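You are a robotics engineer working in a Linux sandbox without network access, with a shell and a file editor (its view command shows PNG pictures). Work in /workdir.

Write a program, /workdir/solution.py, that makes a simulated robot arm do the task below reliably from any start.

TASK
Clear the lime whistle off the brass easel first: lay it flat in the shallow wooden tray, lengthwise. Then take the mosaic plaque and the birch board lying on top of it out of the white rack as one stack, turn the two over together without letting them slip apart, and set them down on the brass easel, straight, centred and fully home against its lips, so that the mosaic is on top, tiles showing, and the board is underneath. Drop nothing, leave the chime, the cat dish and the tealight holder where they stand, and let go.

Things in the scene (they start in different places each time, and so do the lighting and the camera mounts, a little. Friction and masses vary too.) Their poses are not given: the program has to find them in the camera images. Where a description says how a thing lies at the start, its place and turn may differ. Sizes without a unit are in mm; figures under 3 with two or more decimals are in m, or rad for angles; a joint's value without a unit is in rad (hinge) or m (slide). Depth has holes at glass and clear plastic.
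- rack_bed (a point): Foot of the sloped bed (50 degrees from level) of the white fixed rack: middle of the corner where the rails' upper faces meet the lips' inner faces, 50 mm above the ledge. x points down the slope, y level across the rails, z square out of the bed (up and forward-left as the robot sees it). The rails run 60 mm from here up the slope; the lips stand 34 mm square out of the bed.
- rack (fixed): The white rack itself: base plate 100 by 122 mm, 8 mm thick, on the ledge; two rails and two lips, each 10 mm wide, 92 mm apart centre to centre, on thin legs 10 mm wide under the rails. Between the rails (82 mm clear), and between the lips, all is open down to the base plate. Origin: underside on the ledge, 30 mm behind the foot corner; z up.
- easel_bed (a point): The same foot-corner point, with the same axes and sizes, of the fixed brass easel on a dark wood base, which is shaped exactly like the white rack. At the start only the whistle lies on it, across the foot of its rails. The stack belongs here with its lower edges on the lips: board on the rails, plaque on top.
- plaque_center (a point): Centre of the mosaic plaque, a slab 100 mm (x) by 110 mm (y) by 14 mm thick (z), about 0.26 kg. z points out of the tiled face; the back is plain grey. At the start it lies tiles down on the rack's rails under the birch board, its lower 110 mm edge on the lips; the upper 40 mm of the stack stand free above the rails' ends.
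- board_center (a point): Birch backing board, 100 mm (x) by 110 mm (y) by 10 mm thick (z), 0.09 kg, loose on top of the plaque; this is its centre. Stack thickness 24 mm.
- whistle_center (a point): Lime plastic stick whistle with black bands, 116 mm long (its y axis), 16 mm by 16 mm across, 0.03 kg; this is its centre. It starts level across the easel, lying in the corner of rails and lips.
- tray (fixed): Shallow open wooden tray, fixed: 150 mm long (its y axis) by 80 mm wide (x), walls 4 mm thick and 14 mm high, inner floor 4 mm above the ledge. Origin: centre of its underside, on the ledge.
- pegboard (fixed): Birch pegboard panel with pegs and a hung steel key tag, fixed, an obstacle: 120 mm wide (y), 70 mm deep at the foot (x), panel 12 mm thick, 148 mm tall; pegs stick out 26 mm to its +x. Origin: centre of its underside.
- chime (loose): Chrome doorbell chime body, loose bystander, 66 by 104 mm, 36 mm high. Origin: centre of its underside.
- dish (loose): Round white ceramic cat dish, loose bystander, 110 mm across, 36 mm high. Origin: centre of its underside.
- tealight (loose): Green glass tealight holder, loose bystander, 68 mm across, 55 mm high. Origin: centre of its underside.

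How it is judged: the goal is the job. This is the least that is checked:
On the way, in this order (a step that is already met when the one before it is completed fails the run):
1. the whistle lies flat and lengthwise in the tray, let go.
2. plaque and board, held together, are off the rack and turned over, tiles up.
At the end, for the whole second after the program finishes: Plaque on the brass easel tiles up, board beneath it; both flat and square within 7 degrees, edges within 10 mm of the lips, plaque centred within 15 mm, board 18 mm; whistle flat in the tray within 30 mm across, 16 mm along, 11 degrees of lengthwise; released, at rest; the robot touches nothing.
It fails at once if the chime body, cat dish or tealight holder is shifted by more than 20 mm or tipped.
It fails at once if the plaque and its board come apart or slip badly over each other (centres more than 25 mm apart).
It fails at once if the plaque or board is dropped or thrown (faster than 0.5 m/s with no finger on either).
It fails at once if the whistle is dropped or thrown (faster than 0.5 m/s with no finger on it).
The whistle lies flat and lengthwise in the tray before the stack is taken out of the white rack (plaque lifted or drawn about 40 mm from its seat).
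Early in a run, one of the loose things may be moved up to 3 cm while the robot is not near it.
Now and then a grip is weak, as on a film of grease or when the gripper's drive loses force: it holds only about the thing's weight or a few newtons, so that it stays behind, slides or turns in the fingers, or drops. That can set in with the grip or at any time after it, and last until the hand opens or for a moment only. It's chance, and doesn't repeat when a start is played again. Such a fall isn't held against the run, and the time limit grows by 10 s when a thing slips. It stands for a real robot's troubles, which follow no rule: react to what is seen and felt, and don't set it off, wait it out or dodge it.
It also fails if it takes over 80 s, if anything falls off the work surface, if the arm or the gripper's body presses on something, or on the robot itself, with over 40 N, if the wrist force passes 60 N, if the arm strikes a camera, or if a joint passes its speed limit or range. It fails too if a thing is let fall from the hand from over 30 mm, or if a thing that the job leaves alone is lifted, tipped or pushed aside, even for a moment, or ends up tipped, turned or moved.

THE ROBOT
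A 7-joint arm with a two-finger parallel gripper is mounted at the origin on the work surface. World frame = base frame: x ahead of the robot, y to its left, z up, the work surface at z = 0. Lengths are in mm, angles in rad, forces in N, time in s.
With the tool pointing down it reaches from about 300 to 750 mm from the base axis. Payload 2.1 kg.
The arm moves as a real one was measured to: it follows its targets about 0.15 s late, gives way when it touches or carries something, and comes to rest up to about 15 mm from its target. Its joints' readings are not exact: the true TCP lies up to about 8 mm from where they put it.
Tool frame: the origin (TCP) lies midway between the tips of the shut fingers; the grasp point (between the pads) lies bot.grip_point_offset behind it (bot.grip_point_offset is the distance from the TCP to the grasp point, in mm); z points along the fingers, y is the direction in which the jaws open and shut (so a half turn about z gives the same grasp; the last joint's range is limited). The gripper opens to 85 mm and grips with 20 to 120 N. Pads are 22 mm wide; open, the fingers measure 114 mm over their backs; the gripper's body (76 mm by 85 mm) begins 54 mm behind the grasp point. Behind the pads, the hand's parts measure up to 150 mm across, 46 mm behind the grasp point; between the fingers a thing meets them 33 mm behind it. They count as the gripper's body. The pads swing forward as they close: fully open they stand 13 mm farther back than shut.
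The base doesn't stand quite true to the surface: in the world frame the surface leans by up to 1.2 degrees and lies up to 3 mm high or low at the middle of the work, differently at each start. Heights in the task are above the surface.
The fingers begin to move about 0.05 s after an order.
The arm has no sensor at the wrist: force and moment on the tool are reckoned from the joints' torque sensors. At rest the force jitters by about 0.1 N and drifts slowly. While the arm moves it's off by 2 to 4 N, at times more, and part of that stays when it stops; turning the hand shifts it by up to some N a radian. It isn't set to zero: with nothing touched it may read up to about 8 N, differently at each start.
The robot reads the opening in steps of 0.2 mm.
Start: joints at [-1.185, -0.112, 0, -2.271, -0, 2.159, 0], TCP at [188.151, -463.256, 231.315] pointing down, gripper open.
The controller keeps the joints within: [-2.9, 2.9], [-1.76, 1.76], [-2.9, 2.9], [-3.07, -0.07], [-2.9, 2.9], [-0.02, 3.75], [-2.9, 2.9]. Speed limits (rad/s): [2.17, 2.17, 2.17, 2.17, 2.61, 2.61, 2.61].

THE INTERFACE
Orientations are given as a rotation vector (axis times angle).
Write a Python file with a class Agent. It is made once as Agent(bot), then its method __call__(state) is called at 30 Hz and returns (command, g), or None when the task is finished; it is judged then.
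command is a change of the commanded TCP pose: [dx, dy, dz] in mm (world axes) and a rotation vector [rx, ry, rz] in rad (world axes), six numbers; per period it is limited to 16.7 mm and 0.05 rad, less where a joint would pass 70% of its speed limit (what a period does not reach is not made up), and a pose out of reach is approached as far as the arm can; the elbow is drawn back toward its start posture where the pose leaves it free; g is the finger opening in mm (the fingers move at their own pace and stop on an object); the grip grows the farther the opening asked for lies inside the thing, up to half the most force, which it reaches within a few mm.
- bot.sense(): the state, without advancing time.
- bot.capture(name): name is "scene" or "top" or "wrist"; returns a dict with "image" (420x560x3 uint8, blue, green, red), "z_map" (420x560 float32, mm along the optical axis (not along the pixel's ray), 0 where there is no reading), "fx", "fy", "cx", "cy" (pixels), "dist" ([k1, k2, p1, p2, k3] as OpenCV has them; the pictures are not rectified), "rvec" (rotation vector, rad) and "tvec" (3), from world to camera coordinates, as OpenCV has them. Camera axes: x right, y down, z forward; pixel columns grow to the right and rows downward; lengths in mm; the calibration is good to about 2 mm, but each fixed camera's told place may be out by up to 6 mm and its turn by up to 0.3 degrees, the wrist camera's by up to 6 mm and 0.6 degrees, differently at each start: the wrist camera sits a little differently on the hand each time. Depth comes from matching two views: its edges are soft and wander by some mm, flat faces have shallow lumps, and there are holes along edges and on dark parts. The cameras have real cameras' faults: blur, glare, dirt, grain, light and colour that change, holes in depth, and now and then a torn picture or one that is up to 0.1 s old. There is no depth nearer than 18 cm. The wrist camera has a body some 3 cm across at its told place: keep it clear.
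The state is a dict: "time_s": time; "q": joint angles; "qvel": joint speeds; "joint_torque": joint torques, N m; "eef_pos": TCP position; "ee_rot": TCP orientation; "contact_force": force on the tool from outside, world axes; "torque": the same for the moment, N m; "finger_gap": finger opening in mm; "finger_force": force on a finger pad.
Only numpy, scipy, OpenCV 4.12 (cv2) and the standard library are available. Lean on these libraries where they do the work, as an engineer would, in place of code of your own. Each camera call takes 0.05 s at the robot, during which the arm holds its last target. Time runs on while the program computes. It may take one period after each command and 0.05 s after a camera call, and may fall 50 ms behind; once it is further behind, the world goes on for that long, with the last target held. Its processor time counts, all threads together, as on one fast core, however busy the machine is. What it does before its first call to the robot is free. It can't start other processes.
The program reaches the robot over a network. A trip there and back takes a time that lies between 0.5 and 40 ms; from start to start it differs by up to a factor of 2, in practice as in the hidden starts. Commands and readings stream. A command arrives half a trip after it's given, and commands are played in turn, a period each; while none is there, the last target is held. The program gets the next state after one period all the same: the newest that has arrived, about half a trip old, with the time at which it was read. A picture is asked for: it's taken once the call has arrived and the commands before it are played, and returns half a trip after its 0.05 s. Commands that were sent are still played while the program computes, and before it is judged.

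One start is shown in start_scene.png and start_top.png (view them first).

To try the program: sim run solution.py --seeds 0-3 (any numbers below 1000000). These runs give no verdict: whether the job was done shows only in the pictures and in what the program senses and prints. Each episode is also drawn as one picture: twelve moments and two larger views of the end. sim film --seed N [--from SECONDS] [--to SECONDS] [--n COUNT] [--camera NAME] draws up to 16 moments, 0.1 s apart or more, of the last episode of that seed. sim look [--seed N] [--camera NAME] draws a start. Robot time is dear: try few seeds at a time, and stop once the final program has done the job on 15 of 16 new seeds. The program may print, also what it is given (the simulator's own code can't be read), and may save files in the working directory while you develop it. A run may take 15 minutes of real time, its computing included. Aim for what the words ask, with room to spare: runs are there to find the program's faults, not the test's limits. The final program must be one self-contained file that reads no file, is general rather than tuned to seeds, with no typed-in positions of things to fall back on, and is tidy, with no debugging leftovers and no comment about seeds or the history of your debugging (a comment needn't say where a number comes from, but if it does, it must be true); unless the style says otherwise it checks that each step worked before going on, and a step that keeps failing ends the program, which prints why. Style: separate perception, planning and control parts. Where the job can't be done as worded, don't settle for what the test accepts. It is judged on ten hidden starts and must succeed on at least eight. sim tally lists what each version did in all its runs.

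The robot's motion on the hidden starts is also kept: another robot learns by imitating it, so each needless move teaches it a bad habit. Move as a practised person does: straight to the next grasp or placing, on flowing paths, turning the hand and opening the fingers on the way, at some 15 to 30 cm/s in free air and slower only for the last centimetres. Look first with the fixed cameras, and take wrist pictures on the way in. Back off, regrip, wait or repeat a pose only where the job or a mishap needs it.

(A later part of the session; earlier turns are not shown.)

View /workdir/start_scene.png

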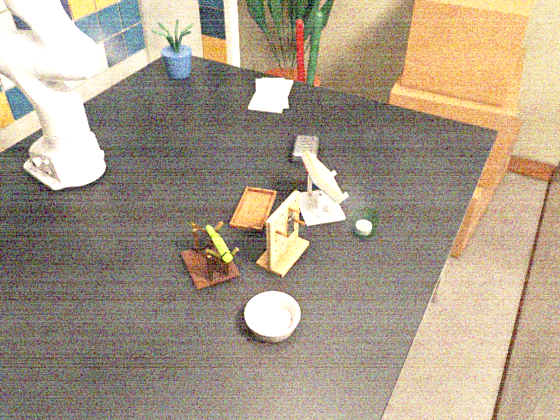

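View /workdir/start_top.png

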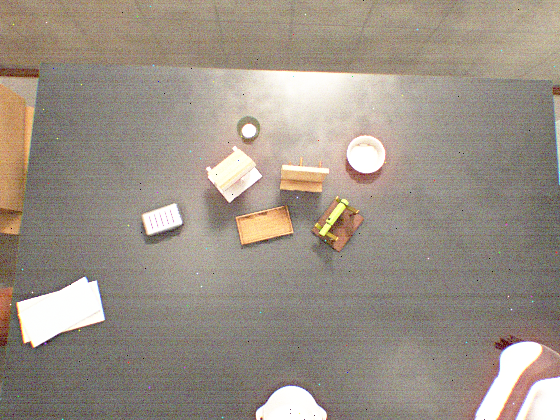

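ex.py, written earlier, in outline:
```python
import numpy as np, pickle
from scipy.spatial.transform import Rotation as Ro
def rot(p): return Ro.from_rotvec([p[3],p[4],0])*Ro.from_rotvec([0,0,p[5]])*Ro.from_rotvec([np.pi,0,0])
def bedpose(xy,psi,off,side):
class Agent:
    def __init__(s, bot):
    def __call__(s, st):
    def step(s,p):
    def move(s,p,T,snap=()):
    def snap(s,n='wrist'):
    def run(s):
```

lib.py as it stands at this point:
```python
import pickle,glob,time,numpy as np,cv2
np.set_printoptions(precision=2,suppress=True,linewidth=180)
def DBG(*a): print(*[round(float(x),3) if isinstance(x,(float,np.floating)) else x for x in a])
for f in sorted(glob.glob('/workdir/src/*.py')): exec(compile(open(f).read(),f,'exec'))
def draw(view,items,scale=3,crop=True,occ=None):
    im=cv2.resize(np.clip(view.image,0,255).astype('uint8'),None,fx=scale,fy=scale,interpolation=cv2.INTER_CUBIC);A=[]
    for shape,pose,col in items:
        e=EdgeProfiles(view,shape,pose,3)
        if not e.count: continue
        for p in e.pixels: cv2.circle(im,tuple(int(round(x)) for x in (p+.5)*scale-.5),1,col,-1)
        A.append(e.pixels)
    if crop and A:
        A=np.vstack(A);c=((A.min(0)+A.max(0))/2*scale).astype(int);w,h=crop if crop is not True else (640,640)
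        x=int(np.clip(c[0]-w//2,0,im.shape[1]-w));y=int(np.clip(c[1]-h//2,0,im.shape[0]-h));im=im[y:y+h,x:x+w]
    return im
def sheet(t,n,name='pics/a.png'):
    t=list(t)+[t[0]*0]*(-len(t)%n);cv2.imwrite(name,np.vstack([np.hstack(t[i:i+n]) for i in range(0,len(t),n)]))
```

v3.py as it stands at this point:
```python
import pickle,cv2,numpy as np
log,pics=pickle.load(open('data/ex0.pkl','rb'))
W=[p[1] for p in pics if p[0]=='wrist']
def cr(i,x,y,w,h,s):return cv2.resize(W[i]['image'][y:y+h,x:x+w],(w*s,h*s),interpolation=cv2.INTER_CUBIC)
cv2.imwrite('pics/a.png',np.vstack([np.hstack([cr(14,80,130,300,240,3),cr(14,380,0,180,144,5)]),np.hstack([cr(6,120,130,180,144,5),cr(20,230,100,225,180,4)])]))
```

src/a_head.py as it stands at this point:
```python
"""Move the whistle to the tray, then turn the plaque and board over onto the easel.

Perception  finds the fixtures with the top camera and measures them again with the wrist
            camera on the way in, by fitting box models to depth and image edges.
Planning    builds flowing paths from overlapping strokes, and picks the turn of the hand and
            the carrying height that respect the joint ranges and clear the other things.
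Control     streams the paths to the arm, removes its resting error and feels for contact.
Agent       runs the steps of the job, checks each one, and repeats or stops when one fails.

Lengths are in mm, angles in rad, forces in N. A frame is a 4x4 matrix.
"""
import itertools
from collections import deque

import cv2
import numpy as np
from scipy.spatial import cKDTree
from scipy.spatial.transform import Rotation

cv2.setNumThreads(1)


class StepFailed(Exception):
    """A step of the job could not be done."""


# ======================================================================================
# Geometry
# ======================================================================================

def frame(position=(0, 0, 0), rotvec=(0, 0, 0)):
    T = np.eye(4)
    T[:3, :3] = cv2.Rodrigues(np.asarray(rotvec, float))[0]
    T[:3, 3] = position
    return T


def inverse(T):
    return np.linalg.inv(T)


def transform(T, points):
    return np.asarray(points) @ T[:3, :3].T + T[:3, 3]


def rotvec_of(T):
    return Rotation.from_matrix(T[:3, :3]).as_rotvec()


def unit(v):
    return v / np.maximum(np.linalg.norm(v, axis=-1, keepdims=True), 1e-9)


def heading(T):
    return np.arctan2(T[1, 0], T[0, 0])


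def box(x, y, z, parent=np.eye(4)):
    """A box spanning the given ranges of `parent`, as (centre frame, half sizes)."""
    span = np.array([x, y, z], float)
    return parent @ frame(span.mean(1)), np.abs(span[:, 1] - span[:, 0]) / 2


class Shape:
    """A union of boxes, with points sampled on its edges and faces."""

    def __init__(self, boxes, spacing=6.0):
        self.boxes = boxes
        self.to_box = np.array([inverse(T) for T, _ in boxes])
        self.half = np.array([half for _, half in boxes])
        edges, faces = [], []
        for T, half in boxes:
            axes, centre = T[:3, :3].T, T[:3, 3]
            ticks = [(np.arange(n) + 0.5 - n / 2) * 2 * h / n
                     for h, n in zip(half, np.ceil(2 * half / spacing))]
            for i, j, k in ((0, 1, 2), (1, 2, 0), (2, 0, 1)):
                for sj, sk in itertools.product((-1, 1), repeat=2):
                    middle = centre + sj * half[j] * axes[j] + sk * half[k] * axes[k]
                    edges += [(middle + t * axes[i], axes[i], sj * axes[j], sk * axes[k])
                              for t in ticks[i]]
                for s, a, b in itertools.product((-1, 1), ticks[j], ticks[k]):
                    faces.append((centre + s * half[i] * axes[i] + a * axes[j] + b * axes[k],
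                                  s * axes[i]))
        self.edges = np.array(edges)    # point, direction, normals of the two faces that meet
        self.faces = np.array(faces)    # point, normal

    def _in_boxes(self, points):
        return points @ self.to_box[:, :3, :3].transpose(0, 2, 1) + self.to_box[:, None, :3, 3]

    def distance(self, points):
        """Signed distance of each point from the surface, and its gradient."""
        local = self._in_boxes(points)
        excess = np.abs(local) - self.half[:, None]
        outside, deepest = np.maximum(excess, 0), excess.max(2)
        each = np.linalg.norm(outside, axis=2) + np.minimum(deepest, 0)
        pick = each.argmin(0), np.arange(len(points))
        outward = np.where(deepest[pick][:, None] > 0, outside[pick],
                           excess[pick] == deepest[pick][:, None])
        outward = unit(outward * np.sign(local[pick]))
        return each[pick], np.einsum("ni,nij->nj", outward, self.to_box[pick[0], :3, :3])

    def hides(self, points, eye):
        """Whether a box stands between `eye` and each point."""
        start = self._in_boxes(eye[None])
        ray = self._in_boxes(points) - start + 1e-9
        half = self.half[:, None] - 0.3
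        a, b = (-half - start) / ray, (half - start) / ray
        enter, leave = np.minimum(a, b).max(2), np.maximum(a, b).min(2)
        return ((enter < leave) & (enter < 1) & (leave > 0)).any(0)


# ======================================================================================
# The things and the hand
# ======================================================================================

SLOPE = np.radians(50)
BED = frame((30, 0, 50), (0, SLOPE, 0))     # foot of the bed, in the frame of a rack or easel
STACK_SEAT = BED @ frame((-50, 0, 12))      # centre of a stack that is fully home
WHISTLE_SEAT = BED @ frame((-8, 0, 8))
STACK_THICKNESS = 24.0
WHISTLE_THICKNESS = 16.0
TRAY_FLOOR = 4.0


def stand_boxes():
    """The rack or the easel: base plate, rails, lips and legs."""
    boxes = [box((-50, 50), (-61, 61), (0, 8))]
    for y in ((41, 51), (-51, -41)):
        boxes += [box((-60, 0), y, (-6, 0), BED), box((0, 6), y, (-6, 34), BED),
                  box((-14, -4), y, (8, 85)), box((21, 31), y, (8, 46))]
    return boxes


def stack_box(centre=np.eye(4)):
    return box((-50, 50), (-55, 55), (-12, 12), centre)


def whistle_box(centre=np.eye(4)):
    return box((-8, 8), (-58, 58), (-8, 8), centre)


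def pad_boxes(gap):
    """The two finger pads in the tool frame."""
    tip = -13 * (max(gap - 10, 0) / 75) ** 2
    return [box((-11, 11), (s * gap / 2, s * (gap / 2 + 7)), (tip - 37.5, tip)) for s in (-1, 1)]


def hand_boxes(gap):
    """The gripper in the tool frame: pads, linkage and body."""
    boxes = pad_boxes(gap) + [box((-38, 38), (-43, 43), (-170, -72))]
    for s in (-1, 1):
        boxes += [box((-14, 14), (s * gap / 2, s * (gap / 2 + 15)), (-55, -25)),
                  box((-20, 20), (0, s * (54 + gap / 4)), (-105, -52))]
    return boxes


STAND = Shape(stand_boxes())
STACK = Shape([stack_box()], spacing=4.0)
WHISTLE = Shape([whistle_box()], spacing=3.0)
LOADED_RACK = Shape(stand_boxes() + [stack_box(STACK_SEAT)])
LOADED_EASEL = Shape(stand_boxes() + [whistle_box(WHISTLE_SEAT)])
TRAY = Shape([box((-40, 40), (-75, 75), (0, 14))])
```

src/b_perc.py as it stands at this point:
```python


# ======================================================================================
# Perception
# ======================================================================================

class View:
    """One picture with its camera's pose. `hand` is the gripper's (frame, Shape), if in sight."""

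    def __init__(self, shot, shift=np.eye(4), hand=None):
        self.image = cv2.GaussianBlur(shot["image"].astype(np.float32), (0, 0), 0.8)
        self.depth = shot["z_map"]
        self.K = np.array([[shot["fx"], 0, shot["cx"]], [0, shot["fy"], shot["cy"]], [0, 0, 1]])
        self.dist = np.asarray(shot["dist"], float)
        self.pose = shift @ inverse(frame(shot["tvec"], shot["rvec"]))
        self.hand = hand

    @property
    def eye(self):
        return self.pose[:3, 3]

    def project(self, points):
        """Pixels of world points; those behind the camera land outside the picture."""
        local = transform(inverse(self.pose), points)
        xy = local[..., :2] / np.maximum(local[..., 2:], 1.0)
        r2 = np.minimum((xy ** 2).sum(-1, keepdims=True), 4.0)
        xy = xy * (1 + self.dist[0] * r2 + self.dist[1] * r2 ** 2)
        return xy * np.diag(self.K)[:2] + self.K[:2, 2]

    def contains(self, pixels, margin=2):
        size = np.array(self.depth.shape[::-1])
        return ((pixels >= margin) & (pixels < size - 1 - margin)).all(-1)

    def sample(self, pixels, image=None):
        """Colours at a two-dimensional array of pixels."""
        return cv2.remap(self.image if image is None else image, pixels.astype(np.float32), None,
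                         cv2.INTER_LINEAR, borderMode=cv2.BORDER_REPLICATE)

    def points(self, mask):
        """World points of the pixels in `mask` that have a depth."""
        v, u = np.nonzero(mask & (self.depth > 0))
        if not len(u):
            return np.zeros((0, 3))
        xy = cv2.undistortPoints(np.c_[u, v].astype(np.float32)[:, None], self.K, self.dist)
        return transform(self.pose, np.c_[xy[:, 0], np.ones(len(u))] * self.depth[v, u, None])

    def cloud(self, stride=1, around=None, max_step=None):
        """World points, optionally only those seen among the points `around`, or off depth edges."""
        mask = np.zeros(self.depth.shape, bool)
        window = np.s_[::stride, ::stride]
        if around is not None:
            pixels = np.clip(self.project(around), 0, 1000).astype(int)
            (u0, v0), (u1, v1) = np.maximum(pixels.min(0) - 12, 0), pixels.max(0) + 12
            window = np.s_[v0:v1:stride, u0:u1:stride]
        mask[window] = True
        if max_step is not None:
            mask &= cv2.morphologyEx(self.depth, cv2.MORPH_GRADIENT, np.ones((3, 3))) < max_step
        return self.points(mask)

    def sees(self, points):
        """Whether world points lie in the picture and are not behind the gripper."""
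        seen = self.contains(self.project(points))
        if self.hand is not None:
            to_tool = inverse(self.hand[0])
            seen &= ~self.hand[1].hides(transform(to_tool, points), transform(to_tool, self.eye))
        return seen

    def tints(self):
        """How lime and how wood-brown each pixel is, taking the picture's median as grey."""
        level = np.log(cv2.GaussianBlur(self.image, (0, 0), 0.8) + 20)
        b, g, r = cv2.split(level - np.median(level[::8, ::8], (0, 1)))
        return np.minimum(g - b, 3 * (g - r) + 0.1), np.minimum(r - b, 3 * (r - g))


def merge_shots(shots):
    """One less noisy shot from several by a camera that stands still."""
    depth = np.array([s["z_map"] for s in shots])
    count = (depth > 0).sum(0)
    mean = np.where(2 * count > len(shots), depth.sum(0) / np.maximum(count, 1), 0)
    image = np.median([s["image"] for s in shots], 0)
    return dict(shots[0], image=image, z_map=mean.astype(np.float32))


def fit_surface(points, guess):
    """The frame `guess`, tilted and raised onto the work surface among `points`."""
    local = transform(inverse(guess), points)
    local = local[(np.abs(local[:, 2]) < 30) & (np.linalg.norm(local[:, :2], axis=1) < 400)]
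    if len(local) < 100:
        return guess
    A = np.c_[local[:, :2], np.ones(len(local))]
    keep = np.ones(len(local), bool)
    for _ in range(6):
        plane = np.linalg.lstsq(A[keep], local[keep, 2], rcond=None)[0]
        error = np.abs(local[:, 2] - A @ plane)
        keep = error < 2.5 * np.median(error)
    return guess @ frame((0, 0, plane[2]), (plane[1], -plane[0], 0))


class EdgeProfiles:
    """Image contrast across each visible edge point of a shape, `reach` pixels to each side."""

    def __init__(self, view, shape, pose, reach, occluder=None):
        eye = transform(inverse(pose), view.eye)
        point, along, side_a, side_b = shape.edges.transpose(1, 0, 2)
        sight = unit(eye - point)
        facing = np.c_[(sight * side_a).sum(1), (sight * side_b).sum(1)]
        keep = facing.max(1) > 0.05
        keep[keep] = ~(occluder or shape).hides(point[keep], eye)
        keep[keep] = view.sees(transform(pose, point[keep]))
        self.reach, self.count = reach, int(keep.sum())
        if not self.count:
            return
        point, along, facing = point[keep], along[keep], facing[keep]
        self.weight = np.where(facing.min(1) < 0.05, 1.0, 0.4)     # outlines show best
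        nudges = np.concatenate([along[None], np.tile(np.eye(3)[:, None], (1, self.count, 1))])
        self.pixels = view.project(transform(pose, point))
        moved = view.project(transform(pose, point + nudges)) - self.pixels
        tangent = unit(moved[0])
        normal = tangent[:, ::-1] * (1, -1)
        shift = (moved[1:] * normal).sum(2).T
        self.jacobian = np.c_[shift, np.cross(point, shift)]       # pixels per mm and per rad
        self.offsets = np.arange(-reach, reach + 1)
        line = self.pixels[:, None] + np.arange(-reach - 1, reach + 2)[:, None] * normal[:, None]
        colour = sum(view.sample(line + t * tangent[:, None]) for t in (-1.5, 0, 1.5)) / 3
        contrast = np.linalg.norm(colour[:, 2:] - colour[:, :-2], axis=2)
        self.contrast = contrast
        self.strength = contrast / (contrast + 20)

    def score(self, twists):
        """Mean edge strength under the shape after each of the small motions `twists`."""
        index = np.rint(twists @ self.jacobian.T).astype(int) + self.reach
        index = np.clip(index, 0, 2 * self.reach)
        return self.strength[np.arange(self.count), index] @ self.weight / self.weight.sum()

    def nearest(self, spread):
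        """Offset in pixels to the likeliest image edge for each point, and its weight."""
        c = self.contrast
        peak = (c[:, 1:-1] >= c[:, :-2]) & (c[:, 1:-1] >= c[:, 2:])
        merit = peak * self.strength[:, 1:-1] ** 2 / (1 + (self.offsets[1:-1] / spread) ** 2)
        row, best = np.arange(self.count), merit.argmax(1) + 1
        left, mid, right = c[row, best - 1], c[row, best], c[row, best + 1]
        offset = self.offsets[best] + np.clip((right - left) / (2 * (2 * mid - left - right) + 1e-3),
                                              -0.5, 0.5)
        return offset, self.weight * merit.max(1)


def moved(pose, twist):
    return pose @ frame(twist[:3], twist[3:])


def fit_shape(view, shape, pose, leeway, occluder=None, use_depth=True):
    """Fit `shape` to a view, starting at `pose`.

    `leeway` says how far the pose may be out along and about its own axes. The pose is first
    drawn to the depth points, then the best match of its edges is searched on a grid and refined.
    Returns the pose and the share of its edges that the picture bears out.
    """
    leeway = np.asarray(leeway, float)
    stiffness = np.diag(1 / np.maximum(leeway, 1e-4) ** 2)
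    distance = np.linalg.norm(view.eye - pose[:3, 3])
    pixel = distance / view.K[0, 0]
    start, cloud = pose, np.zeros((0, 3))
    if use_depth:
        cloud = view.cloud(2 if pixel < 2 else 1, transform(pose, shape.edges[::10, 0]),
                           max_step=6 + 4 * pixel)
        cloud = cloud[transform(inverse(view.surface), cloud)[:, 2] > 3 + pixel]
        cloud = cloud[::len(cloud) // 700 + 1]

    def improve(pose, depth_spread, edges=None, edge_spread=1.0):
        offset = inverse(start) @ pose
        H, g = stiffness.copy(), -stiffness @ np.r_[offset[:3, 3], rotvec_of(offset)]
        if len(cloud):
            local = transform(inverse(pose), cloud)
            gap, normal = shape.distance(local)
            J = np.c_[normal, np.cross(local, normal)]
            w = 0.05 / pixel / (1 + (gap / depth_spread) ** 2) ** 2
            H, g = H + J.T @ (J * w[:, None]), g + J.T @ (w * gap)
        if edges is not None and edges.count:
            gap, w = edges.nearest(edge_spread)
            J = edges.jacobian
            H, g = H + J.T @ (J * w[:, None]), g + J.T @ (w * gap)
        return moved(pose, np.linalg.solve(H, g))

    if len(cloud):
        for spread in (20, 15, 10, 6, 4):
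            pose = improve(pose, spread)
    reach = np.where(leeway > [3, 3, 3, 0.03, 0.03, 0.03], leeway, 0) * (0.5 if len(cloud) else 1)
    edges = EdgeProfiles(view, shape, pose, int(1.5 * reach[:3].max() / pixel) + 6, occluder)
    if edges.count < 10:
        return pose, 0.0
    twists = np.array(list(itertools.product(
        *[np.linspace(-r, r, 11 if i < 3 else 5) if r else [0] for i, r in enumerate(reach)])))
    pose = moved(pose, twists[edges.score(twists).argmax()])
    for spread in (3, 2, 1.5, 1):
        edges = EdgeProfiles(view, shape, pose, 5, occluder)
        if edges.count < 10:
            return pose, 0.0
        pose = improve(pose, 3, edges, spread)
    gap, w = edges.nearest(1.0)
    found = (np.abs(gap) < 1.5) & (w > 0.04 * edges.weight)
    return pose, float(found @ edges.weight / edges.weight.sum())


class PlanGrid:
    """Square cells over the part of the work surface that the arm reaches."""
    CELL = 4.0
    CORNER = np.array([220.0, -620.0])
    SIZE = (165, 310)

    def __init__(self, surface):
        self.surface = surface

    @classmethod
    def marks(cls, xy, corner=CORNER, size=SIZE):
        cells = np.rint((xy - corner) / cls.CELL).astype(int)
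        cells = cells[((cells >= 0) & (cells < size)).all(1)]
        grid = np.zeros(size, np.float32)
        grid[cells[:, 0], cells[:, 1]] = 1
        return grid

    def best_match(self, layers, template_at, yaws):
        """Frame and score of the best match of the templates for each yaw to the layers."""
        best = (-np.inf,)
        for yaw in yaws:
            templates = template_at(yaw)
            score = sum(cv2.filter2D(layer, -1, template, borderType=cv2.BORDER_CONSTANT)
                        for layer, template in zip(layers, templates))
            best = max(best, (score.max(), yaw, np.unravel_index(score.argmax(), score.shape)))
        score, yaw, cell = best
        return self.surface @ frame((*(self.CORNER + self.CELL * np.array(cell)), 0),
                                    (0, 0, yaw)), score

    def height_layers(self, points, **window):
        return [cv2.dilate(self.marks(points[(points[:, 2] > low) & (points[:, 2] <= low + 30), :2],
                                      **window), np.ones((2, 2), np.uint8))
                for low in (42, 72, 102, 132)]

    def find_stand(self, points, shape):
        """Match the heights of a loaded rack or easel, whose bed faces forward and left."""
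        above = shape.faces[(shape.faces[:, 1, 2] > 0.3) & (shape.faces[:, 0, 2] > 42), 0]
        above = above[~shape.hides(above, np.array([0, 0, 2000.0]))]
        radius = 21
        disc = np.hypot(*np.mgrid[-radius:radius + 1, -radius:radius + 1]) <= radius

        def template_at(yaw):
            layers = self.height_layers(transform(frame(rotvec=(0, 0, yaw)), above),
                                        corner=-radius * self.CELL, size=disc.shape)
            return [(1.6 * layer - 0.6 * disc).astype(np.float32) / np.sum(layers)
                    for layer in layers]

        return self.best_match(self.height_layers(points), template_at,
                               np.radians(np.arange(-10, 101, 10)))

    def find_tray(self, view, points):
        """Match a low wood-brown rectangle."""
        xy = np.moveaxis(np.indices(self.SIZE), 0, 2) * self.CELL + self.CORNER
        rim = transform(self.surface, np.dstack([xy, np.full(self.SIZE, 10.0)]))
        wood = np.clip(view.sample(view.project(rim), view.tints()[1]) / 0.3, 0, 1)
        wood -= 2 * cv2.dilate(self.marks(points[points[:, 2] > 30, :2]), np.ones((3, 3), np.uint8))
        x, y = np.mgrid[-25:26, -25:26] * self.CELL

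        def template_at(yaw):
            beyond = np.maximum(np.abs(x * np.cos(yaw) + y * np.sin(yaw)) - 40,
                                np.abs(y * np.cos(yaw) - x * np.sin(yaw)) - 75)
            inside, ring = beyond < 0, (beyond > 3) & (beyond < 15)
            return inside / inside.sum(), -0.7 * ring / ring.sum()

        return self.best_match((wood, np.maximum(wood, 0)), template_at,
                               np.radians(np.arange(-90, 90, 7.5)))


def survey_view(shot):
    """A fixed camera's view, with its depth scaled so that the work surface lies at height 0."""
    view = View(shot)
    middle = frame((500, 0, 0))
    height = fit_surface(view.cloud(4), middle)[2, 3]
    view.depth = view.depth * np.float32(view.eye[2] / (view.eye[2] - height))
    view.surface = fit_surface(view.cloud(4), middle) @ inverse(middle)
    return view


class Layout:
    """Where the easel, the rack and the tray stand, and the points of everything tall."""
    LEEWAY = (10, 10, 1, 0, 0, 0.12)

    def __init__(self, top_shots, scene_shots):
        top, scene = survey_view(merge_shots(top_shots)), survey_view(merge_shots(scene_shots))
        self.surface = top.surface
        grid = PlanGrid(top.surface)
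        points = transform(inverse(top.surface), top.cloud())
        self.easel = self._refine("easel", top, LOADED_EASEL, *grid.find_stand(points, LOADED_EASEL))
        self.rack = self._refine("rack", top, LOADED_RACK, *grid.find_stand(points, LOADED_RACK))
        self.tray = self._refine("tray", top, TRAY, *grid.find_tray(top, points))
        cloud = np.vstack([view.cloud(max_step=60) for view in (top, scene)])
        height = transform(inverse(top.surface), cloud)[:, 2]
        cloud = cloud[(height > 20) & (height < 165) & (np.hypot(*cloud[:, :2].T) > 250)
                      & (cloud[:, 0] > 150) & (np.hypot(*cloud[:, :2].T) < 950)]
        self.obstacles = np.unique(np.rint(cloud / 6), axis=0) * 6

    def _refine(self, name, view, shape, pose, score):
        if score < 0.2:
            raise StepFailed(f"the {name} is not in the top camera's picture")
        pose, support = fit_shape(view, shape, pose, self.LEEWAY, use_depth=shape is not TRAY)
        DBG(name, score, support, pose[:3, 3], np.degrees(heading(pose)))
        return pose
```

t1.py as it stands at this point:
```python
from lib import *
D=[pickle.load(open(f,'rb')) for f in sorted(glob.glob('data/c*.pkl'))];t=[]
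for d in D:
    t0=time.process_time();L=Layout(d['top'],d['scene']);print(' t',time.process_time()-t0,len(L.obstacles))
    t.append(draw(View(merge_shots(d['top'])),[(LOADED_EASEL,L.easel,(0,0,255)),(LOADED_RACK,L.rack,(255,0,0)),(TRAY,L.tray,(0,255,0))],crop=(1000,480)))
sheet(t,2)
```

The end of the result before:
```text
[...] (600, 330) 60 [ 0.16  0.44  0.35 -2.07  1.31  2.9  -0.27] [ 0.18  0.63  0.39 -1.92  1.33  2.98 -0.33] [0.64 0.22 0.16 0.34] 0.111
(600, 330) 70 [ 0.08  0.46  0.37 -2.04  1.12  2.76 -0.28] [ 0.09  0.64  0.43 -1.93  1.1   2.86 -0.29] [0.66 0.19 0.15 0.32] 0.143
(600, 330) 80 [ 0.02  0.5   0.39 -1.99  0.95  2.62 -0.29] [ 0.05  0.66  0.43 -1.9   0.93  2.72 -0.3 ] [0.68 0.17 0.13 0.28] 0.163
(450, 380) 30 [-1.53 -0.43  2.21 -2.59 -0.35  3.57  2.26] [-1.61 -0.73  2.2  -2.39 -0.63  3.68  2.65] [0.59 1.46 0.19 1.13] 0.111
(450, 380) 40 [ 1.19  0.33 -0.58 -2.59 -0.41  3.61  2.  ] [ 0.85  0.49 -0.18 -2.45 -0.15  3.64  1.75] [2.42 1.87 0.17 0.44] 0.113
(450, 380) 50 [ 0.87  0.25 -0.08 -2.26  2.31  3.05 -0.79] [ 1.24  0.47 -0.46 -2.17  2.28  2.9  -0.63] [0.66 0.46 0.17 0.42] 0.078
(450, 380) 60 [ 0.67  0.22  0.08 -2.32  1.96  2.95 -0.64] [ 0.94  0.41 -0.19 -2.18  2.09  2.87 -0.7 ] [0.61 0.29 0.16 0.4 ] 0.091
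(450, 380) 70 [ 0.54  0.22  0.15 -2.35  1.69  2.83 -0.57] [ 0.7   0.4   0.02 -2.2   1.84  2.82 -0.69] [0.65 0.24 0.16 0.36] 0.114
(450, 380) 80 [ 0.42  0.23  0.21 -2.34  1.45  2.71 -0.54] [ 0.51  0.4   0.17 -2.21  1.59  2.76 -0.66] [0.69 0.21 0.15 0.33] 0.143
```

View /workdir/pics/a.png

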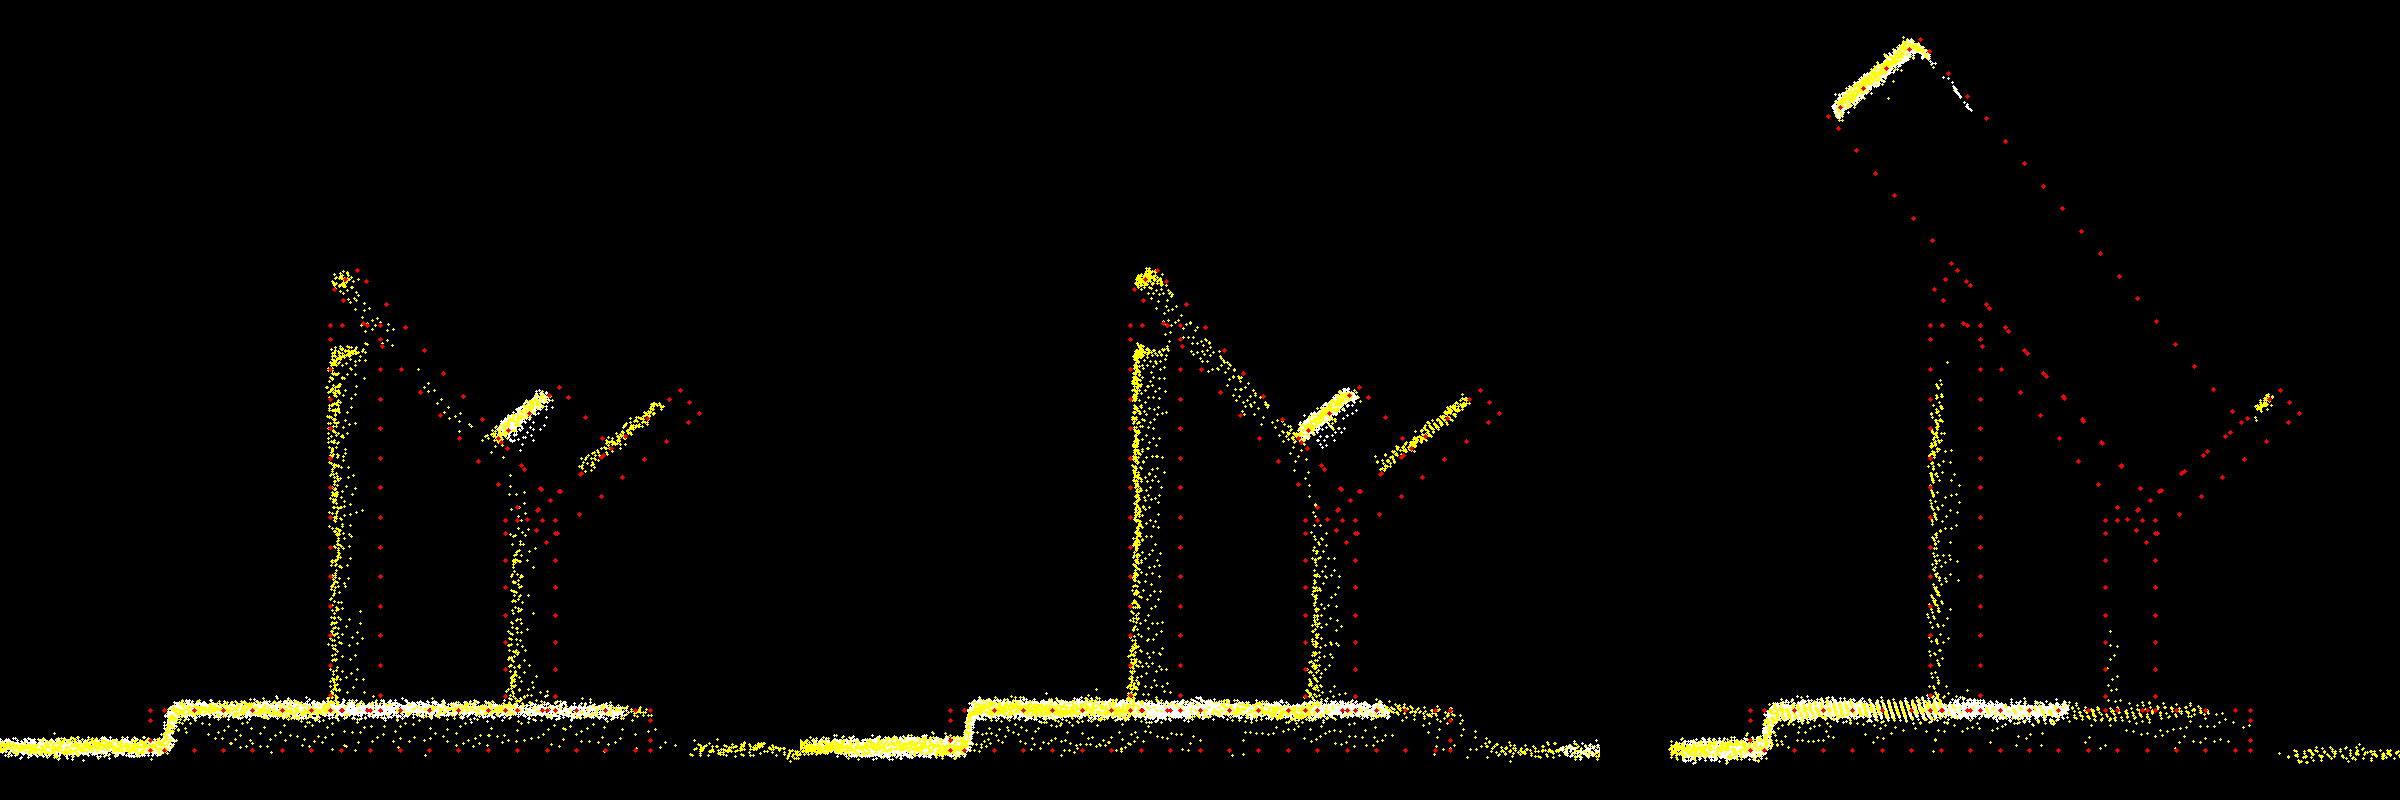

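```bash
cd /workdir; cat > lag.py <<'E'
import pickle,numpy as np
from ex import *
log,_=pickle.load(open('data/ex0.pkl','rb'));log=log[:480]
t=np.array([l[2]['time_s'] for l in log]);C=np.array([l[0][:3] for l in log]);M=np.array([l[2]['eef_pos'] for l in log])
tc=np.r_[t[1:]-1/30,t[-1]];res=[]
for d in (0,.02,.04,.06,.08):
  for tau in (.04,.05,.06,.07,.08,.09,.12,.15):
   for order in (1,2):
    ts=np.arange(0,t[-1],.005);u=C[np.clip(np.searchsorted(tc,ts-d,'right')-1,0,None)]
    for o in range(order):
        y=u.copy()
        for i in range(1,len(ts)):y[i]=y[i-1]+(u[i]-y[i-1])*(1-np.exp(-.005/tau))
        u=y
    e=np.c_[[np.interp(t,ts,y[:,k]) for k in range(3)]].T-M
    res.append((np.sqrt(((e[6:]-e[:-6])**2).mean()).round(2),np.sqrt((e**2).mean()).round(2),d,tau,order))
for r in sorted(res)[:8]:print(r)
E
python3 lag.py
python3 - <<'E'
s=open('/workdir/src/a_head.py').read()
s=s.replace("box((-50, 50), (-61, 61), (0, 8))","box((-46, 54), (-61, 61), (0, 8))").replace("(8, 85)","(8, 80)").replace("box((21, 31), y, (8, 46))","box((22, 32), y, (8, 46))")
s=s.replace("(s * gap / 2, s * (gap / 2 + 7)), (tip - 37.5, tip))","(s * gap / 2, s * (gap / 2 + 6.8)), (tip - 37, tip))")
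s=s.replace("def __init__(self, boxes, spacing=6.0):\n        self.boxes = boxes\n","def __init__(self, boxes, spacing=None):\n")
s=s.replace('''        edges, faces = [], []
''','''        if spacing:
            self._sample(boxes, spacing)

    def _sample(self, boxes, spacing):
        edges, faces = [], []
''').replace("with points sampled on its edges and faces.","with points every `spacing` on its edges and faces.")
i=s.index('STAND = Shape')
s=s[:i]+'''STAND = Shape(stand_boxes(), 6)
STACK = Shape([stack_box()], 4)
WHISTLE = Shape([whistle_box()], 3)
LOADED_RACK = Shape(stand_boxes() + [stack_box(STACK_SEAT)], 6)
LOADED_EASEL = Shape(stand_boxes() + [whistle_box(WHISTLE_SEAT)], 6)
TRAY = Shape([box((-40, 40), (-75, 75), (0, 14))], 6)
'''
open('/workdir/src/a_head.py','w').write(s)
E
cat > src/c_plan.py <<'E'


# ======================================================================================
# Planning
# ======================================================================================
# A pose is [x, y, z, tilt_x, tilt_y, turn]: the downward tool is turned about the vertical, then
# tilted. The turn is not wrapped, so a difference of poses says which way round the hand goes.

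RATE = 30
UP = np.array([0.0, 0.0, 1.0])
DOWNWARD = Rotation.from_rotvec([np.pi, 0, 0])


def frame_of(pose):
    turn = Rotation.from_rotvec([0, 0, pose[5]])
    tilt = Rotation.from_rotvec([pose[3], pose[4], 0])
    return frame(pose[:3], (tilt * turn * DOWNWARD).as_rotvec())


def pose_of(T, near_turn=0.0):
    tilt = unit(np.cross(-UP, T[:3, 2])) * np.arccos(np.clip(-T[2, 2], -1, 1))
    turn = heading(frame(rotvec=-tilt) @ T)
    turn += 2 * np.pi * np.round((near_turn - turn) / (2 * np.pi))
    return np.r_[T[:3, 3], tilt[:2], turn]


def shifted(offset):
    return np.r_[offset, 0, 0, 0]


def stroke(change, speed, ramp, turn_speed=1.2):
    """Steps per period that make a change of pose, speeding up and slowing down over `ramp` s."""
    cruise = max(np.linalg.norm(change[:3]) / speed, np.linalg.norm(change[3:]) / turn_speed)
    profile = np.convolve(np.ones(int(cruise * RATE) + 1), np.hanning(int(ramp * RATE) + 2)[1:-1])
    return np.outer(profile / profile.sum(), change)


def overlay(*timed_strokes):
    """The sum of strokes, each given with the period in which it starts."""
    total = np.zeros((max(start + len(steps) for start, steps in timed_strokes), 6))
    for start, steps in timed_strokes:
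        total[start:start + len(steps)] += steps
    return total


class Kinematics:
    """The arm's links, and the joint motion that its controller makes of a path."""
    LINKS = [frame(rotvec=(np.radians(twist), 0, 0)) @ frame((a, 0, d)) for a, d, twist in (
        (0, 333, 0), (0, 0, -90), (0, 316, 90), (82.5, 0, 90), (-82.5, 384, -90), (0, 0, 90),
        (88, 0, 90))]
    TOOL = frame((0, 0, 280.4))
    RANGE = np.array([[-2.9, 2.9], [-1.76, 1.76], [-2.9, 2.9], [-3.07, -0.07], [-2.9, 2.9],
                      [-0.02, 3.75], [-2.9, 2.9]])
    SPEED = np.array([2.17] * 4 + [2.61] * 3)
    POSTURE_PULL = 0.02 * np.array([0, 1, 1, 1, 1, 1, 0])       # per period

    def __init__(self, posture):
        self.posture = np.array(posture)

    def forward(self, q):
        """Tool frame, joint origins, and the Jacobian in m and rad."""
        T, joints = np.eye(4), []
        for link, angle in zip(self.LINKS, q):
            T = T @ link @ frame(rotvec=(0, 0, angle))
            joints.append(T)
        T, joints = T @ self.TOOL, np.array(joints)
        axes, origins = joints[:, :3, 2], joints[:, :3, 3]
        return T, origins, np.c_[np.cross(axes, T[:3, 3] - origins) / 1000, axes].T

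    def follow(self, q, frames, periods):
        """Joint angles, joint origins and dexterity along tool frames that are `periods` apart."""
        track = []
        for goal in frames:
            for pull in (periods, 0):
                T, origins, J = self.forward(q)
                error = np.r_[(goal[:3, 3] - T[:3, 3]) / 1000,
                              cv2.Rodrigues(goal[:3, :3] @ T[:3, :3].T)[0].ravel()]
                drift = pull * self.POSTURE_PULL * (self.posture - q)
                square = J @ J.T
                q = q + drift + J.T @ np.linalg.solve(square + 1e-4 * np.eye(6), error - J @ drift)
            track.append((q, origins, np.sqrt(max(np.linalg.eigvalsh(square)[0], 0))))
        return [np.array(column) for column in zip(*track)]

    def room(self, q):
        """Distance of each joint from the ends of its range."""
        return np.minimum(q - self.RANGE[:, 0], self.RANGE[:, 1] - q)


def whistle_grasp(pitch=0.0):
    """Tool frame in the whistle's: fingertips across it, coming in along its x axis."""
    tool = np.array([[0, 0, 1, 6.0], [1, 0, 0, 0], [0, 1, 0, 0], [0, 0, 0, 1]])
    return frame(rotvec=(0, pitch, 0)) @ tool


def stack_grasp(skew=0.0):
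    """Tool frame in the stack's: pads on both faces, coming in over the upper edge."""
    tool = np.array([[0, 0, 1, 18.7], [1, 0, 0, 0], [0, 1, 0, 0], [0, 0, 0, 1]])
    return frame((-28, 0, 0), (0, 0, skew)) @ tool


HALF_TURN = frame(rotvec=(0, 0, np.pi))
TURNED_OVER = frame(rotvec=(np.pi, 0, 0))
IN_TRAY = frame((0, 0, TRAY_FLOOR + WHISTLE_THICKNESS / 2), (0, np.pi / 2, 0))


class Planner:
    """Chooses grasps and paths for a layout."""
    # Balls (x, y, z, radius) in the tool frame around the fingers, the body and the camera.
    HAND = np.array([(0, s * y, z, r) for s in (-1, 1) for y, z, r in
                     ((22, -10, 13), (26, -35, 18), (42, -70, 27))]
                    + [(0, 0, -100, 50), (0, 0, -150, 50), (0, 0, -205, 55), (-84, 0, -142, 22),
                       (-55, 0, -155, 25)], float)
    WRIST_RADIUS = 65.0
    MARGIN = 25.0
    CORRIDOR = 70.0     # this near its ends, a path is meant to come close to the stand there

    def __init__(self, layout, posture):
        self.layout = layout
        self.kinematics = Kinematics(posture)

    def _balls(self, tool, origins, load=np.zeros((0, 4))):
        balls = np.vstack([self.HAND, load])
        wrist = [origins[6], origins[4], 0.75 * origins[4] + 0.25 * origins[3]]
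        return (np.vstack([transform(tool, balls[:, :3]), wrist]),
                np.r_[balls[:, 3], [self.WRIST_RADIUS] * 3])

    def _clearances(self, centres, radii):
        """Least distance of each set of balls from the clutter, the easel and the rack."""
        flat = centres.reshape(-1, 3)
        gaps = [self.layout.clutter.query(flat, distance_upper_bound=120)[0]]
        gaps += [shape.distance(transform(inverse(T), flat))[0] for T, shape in self.layout.stands()]
        return np.array([(gap.reshape(centres.shape[:2]) - radii).min(1) for gap in gaps]).T

    def options(self, q, tool, own_stand=None):
        """The ways to take a tool frame, half turns apart, as (cost, pose, last joint's angle)."""
        start = pose_of(self.kinematics.forward(q)[0])
        goal = pose_of(tool, start[5])
        goal[5] -= np.pi * np.round((goal[5] - start[5]) / np.pi)
        way = [frame_of(start + (goal - start) * min(u, 1)) for u in np.linspace(0.08, 1.3, 14)]
        joints, origins, dexterity = self.kinematics.follow(q, way, 8)
        strain = (200 * max(0.1 - dexterity[-5:].min(), 0)
                  + 20 * np.maximum(0.2 - self.kinematics.room(joints[-5:])[:, :6].min(), 0)
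                  + 20 * max(joints[-5:, 5].max() - 3.05, 0))      # keep the wrist bent one way
        found = []
        for half_turns in range(-2, 3):
            pose, last = goal + (0, 0, 0, 0, 0, half_turns * np.pi), joints[-1, 6] - half_turns * np.pi
            if abs(last) < 3.0:
                centres, radii = self._balls(frame_of(pose), origins[-1])
                gaps = self._clearances(centres[None], radii)[0]
                if own_stand is not None:
                    gaps = np.delete(gaps, 1 + own_stand)
                cost = strain + 30 * max(abs(last) - 2.55, 0) + 0.3 * max(self.MARGIN - gaps.min(), 0)
                found.append((cost, pose, last))
        return found

    def stack_choices(self, q):
        """Ways to carry the stack over: (cost, skew, pose at the rack, pose at the easel, joint 7)."""
        rack, easel = self.layout.rack @ STACK_SEAT, self.layout.easel @ STACK_SEAT
        choices = []
        for skew in np.radians([0, 8, -8, 16, -16]):
            takes = self.options(q, rack @ stack_grasp(skew), own_stand=1)
            puts = self.options(q, easel @ stack_grasp(-skew), own_stand=0)
            for (cost_a, take, last), (cost_b, put, _) in itertools.product(takes, puts):
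                if (frame_of(take)[:3, 1] @ rack[:3, 2]) * (frame_of(put)[:3, 1] @ easel[:3, 2]) < 0:
                    choices.append((cost_a + cost_b + 4 * abs(skew), skew, take, put, last))
        return choices

    def whistle_choices(self, q, whistle, pitches, own_stand):
        """Ways to carry the whistle: (cost, pitch, pose to take, pose to put, joint 7 there)."""
        puts = self.options(q, self.layout.tray @ IN_TRAY @ whistle_grasp())
        choices = []
        for pitch in pitches:
            takes = self.options(q, whistle @ whistle_grasp(pitch), own_stand)
            for (cost_a, take, first), (cost_b, put, last) in itertools.product(takes, puts):
                turning = 0.3 * abs(first - q[6]) + abs(last - first)
                choices.append((cost_a + cost_b + 5 * abs(pitch) + turning, pitch, take, put, last))
        return choices

    def path(self, q, start, goal, leave, approach, load=np.zeros((0, 4))):
        """Steps from `start` out along `leave`, over whatever is in the way, and in along `approach`."""
        candidates = []
        for rise in (0, 30, 60, 90, 130):
            steps = self._shape_path(start, goal, leave, approach, rise, 1.0)
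            intrusion, haste = self._check(q, start, steps, load)
            candidates.append((intrusion + 0.03 * rise, rise, haste))
            if intrusion < 1:
                break
        _, rise, haste = min(candidates)
        DBG("path", candidates)
        return self._shape_path(start, goal, leave, approach, rise, min(0.6 / haste, 1.0))

    @staticmethod
    def _shape_path(start, goal, leave, approach, rise, pace):
        out = stroke(shifted(leave), 130, 0.45)
        across = stroke(goal - start - shifted(leave + approach), 280 * pace, 0.7, 1.25 * pace)
        up = stroke(shifted(rise * UP), 200, 0.5)
        inward = stroke(shifted(approach), 110, 0.65)
        set_off = int(0.45 * len(out)) if np.any(leave) else 0
        arrive = set_off + max(len(across), int(1.3 * len(up)))
        return overlay((0, out), (set_off, across), (max(set_off - 3, 0), up),
                       (arrive - len(up), -up), (max(arrive - 16, set_off), inward))

    def _check(self, q, start, steps, load):
        """How far a path cuts into the margins, and its highest share of a joint's speed limit."""
        periods = 4
        poses = start + np.cumsum(steps, 0)[periods - 1::periods]
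        frames = [frame_of(pose) for pose in poses]
        joints, origins, _ = self.kinematics.follow(q, frames, periods)
        balls = [self._balls(T, o, load) for T, o in zip(frames, origins)]
        gaps = self._clearances(np.array([centres for centres, _ in balls]), balls[0][1])
        for i, (stand, _) in enumerate(self.layout.stands()):
            for end in (start[:3], poses[-1, :3]):
                if np.linalg.norm(end[:2] - stand[:2, 3]) < 80:
                    away = np.linalg.norm(poses[:, :3] - end, axis=1)
                    gaps[:, 1 + i] += np.where(away < self.CORRIDOR, np.inf, self.MARGIN / 2)
        wanted = np.minimum(self.MARGIN, gaps[[0, -1]].min(0))
        speeds = np.abs(np.diff(joints, axis=0)) * RATE / periods / self.kinematics.SPEED
        return max((wanted - gaps).max(), 0), max(speeds.max(), 0.01)


def load_balls(thing_in_tool, extent, radius):
    """Balls in the tool frame around a held slab or stick of the given half sizes."""
    x, y = np.meshgrid(*[np.linspace(-e, e, int(2 * e / 25) + 1) for e in extent])
    centres = transform(thing_in_tool, np.c_[x.ravel(), y.ravel(), np.zeros(x.size)])
    return np.c_[centres, np.full(x.size, radius)]
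E
python3 - <<'E'
s=open('/workdir/src/b_perc.py').read()
i=s.index('        cloud = np.vstack([view.cloud(max_step=60)');j=s.index('    def _refine')
s=s[:i]+'''        self.rack_loaded = True
        cloud = np.vstack([view.cloud(max_step=60) for view in (top, scene)])
        height, radius = transform(inverse(top.surface), cloud)[:, 2], np.hypot(*cloud[:, :2].T)
        cloud = cloud[(height > 22) & (height < 165) & (radius > 250) & (radius < 950)
                      & (cloud[:, 0] > 150)]
        cloud = np.unique(np.rint(cloud / 6), axis=0) * 6
        for T in (self.easel, self.rack):
            cloud = cloud[(np.abs(transform(inverse(T), cloud)[:, :2]) > (72, 76)).any(1)]
        crowded = cKDTree(cloud).query(cloud, 6)[0][:, -1] < 13
        self.clutter = cKDTree(cloud[crowded])

    def stands(self):
        return (self.easel, STAND), (self.rack, LOADED_RACK if self.rack_loaded else STAND)

'''+s[j:]
open('/workdir/src/b_perc.py','w').write(s)
E
cat > t4.py <<'E'
from lib import *
D=[pickle.load(open(f,'rb')) for f in sorted(glob.glob('data/c*.pkl'))];t=[]
import lib
for d in D:
    L=Layout(d['top'],d['scene']);q=d['st']['q'];P=Planner(L,q);t0=time.process_time()
    wc=P.whistle_choices(q,L.easel@WHISTLE_SEAT,np.radians([0,10,20]),0);sc=P.stack_choices(q)
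    print('t',time.process_time()-t0)
    for c in sorted(wc,key=lambda c:c[0])[:3]:print('  W',round(c[0],2),np.degrees([c[1],c[2][5],c[3][5]]),round(c[4],2))
    for c in sorted(sc,key=lambda c:c[0])[:4]:print('  S',round(c[0],2),np.degrees([c[1],c[2][5],c[3][5]]),round(c[4],2))
E
OMP_NUM_THREADS=1 python3 t4.py
```

```text
(np.float64(1.96), np.float64(3.83), 0.08, 0.06, 2)
(np.float64(1.98), np.float64(3.89), 0.08, 0.05, 2)
(np.float64(2.03), np.float64(3.87), 0.06, 0.07, 2)
(np.float64(2.04), np.float64(3.92), 0.06, 0.06, 2)
(np.float64(2.1), np.float64(4.22), 0.08, 0.07, 2)
(np.float64(2.11), np.float64(3.93), 0.04, 0.08, 2)
(np.float64(2.11), np.float64(3.97), 0.04, 0.07, 2)
(np.float64(2.14), np.float64(3.96), 0.08, 0.12, 1)
easel 0.63 0.915 [ 496.52 -113.58   -1.27] 65.23
rack 0.636 0.917 [526.53 300.56   3.77] 38.724
tray 0.922 1.0 [422.98 121.53   1.94] 9.647
t 0.10230069399999997
  W 4.83 [  0.   -24.91  99.65] -1.29
  W 5.29 [   0.   -204.91  -80.35] 1.85
  W 5.84 [ 10.   -24.87  99.65] -1.29
  S 1.12 [  16.    -45.58 -210.86] -0.31
  S 4.26 [   8.    -48.55 -207.87] -0.47
  S 7.92 [   8.   -228.55  -27.87] 2.67
  S 9.43 [  16.   -225.58  -30.86] 2.83
easel 0.693 0.892 [644.29 176.54   3.41] 52.873
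rack 0.601 0.952 [ 475.33 -178.21   -1.96] 53.917
tray 0.924 1.0 [430.96  11.66  -1.15] 23.345
t 0.1027182299999998
  W 2.43 [  0.   -36.85 113.34] -1.79
  W 2.82 [  0.   -36.85 -66.66] 1.35
  W 2.97 [ 10.   -36.92 -66.66] 1.35
  S 0.0 [   0.   -215.8   -36.85] 2.37
  S 0.56 [  -8.   -218.78  -33.87] 2.22
  S 1.12 [ -16.   -221.79  -30.87] 2.04
  S 4.2 [   8.   -212.83  -39.83] 2.48
easel 0.628 0.874 [ 468.08 -127.25    1.26] 51.757
rack 0.582 0.832 [595.99 328.98  -2.61] 76.84
tray 0.915 1.0 [456.01  59.3    0.51] 3.76
t 0.12501805
  W 0.77 [  0.   -38.43  93.76] -1.33
  W 1.23 [   0.   -218.43  -86.24] 1.81
  W 1.82 [ 10.   -38.38  93.76] -1.33
  S 0.0 [   0.    -13.44 -218.43] -0.25
  S 0.56 [   8.    -10.55 -221.3 ] -0.15
  S 0.56 [  -8.    -16.32 -215.57] -0.41
  S 1.12 [  16.     -7.63 -224.18] -0.08
easel 0.616 0.903 [489.68 334.27   1.31] 58.199
rack 0.559 0.851 [ 510.69 -332.42   -2.33] 64.282
tray 0.929 1.0 [518.93  99.48   0.06] 26.893
t 0.10111659600000023
  W 2.51 [ 20.   -31.97 -63.11] 1.45
  W 2.87 [ 20.   148.03 116.89] -1.69
  W 4.67 [  0.   -32.15 116.89] -1.69
  S 0.56 [  -8.   -208.97  -29.27] 2.39
  S 1.12 [ -16.   -211.88  -26.35] 2.26
  S 2.65 [   0.   -206.08  -32.15] 2.49
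  S 4.14 [   0.    -26.08 -212.15] -0.65
easel 0.659 0.84 [ 479.25 -156.34   -2.56] 50.078
rack 0.581 0.927 [458.5  289.72   3.56] 44.731
tray 0.89 1.0 [545.65 105.44   1.86] -4.705
t 0.10444754899999964
  W 0.59 [  0.   -40.01  85.3 ] -1.15
  W 1.04 [   0.   -220.01  -94.7 ] 1.99
  W 1.62 [ 10.   -39.99  85.3 ] -1.15
  S 1.12 [  16.   -39.4 -226. ] -0.43
  S 1.61 [   8.   -222.41  -42.99] 2.55
  S 1.61 [   8.    -42.41 -222.99] -0.59
  S 6.01 [  16.  -219.4  -46. ] 2.71
easel 0.683 0.87 [475.56 342.1    6.  ] 50.94
rack 0.483 0.717 [ 597.77 -232.3    -5.34] 43.122
tray 0.928 1.0 [517.97  -7.5   -0.03] 12.741
t 0.12197550699999926
  W 2.34 [ 20.   -39.18 -77.26] 1.44
  W 2.55 [ 20.   140.82 102.74] -1.7
  W 5.02 [ 20.   -39.18 102.74] -1.7
  S 0.56 [  -8.   -230.12  -36.33] 2.54
  S 1.12 [ -16.   -233.11  -33.32] 2.32
  S 4.39 [  -8.    -50.12 -216.33] -0.6
  S 6.18 [   0.    -47.16 -219.3 ] -0.46
easel 0.635 0.895 [583.6  332.41   6.29] 68.063
rack 0.545 0.95 [ 527.22 -282.54   -5.01] 59.565
tray 0.932 1.0 [403.86 119.81   0.88] -18.205
t 0.1104252050000003
  W 8.85 [  0.   -21.82  71.8 ] -0.78
  W 10.32 [ 10.   -21.85  71.8 ] -0.78
  W 11.23 [   0.    -21.82 -108.2 ] 2.37
  S 0.0 [   0.   -210.38  -21.82] 2.48
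  S 0.56 [  -8.   -213.39  -18.82] 2.36
  S 1.12 [ -16.   -216.42  -15.79] 2.2
  S 3.26 [   8.    -27.37 -204.83] -0.57
easel 0.627 0.919 [ 666.14 -229.5    -1.8 ] 55.816
rack 0.562 0.934 [533.11 276.95  -0.6 ] 79.875
tray 0.92 1.0 [437.77 -94.42   1.05] 17.256
t 0.10946852000000007
  W 1.63 [  0.   -34.39 -72.74] 1.18
  W 1.72 [  0.   -34.39 107.26] -1.96
  W 2.27 [ 10.   -34.34 -72.74] 1.18
  S 0.56 [  -8.   -193.28  -31.51] 2.48
  S 1.12 [  16.     -4.54 -220.17] -0.26
  S 1.12 [ -16.  -196.2  -28.6] 2.2
  S 3.38 [   0.   -190.38  -34.39] 2.66
```

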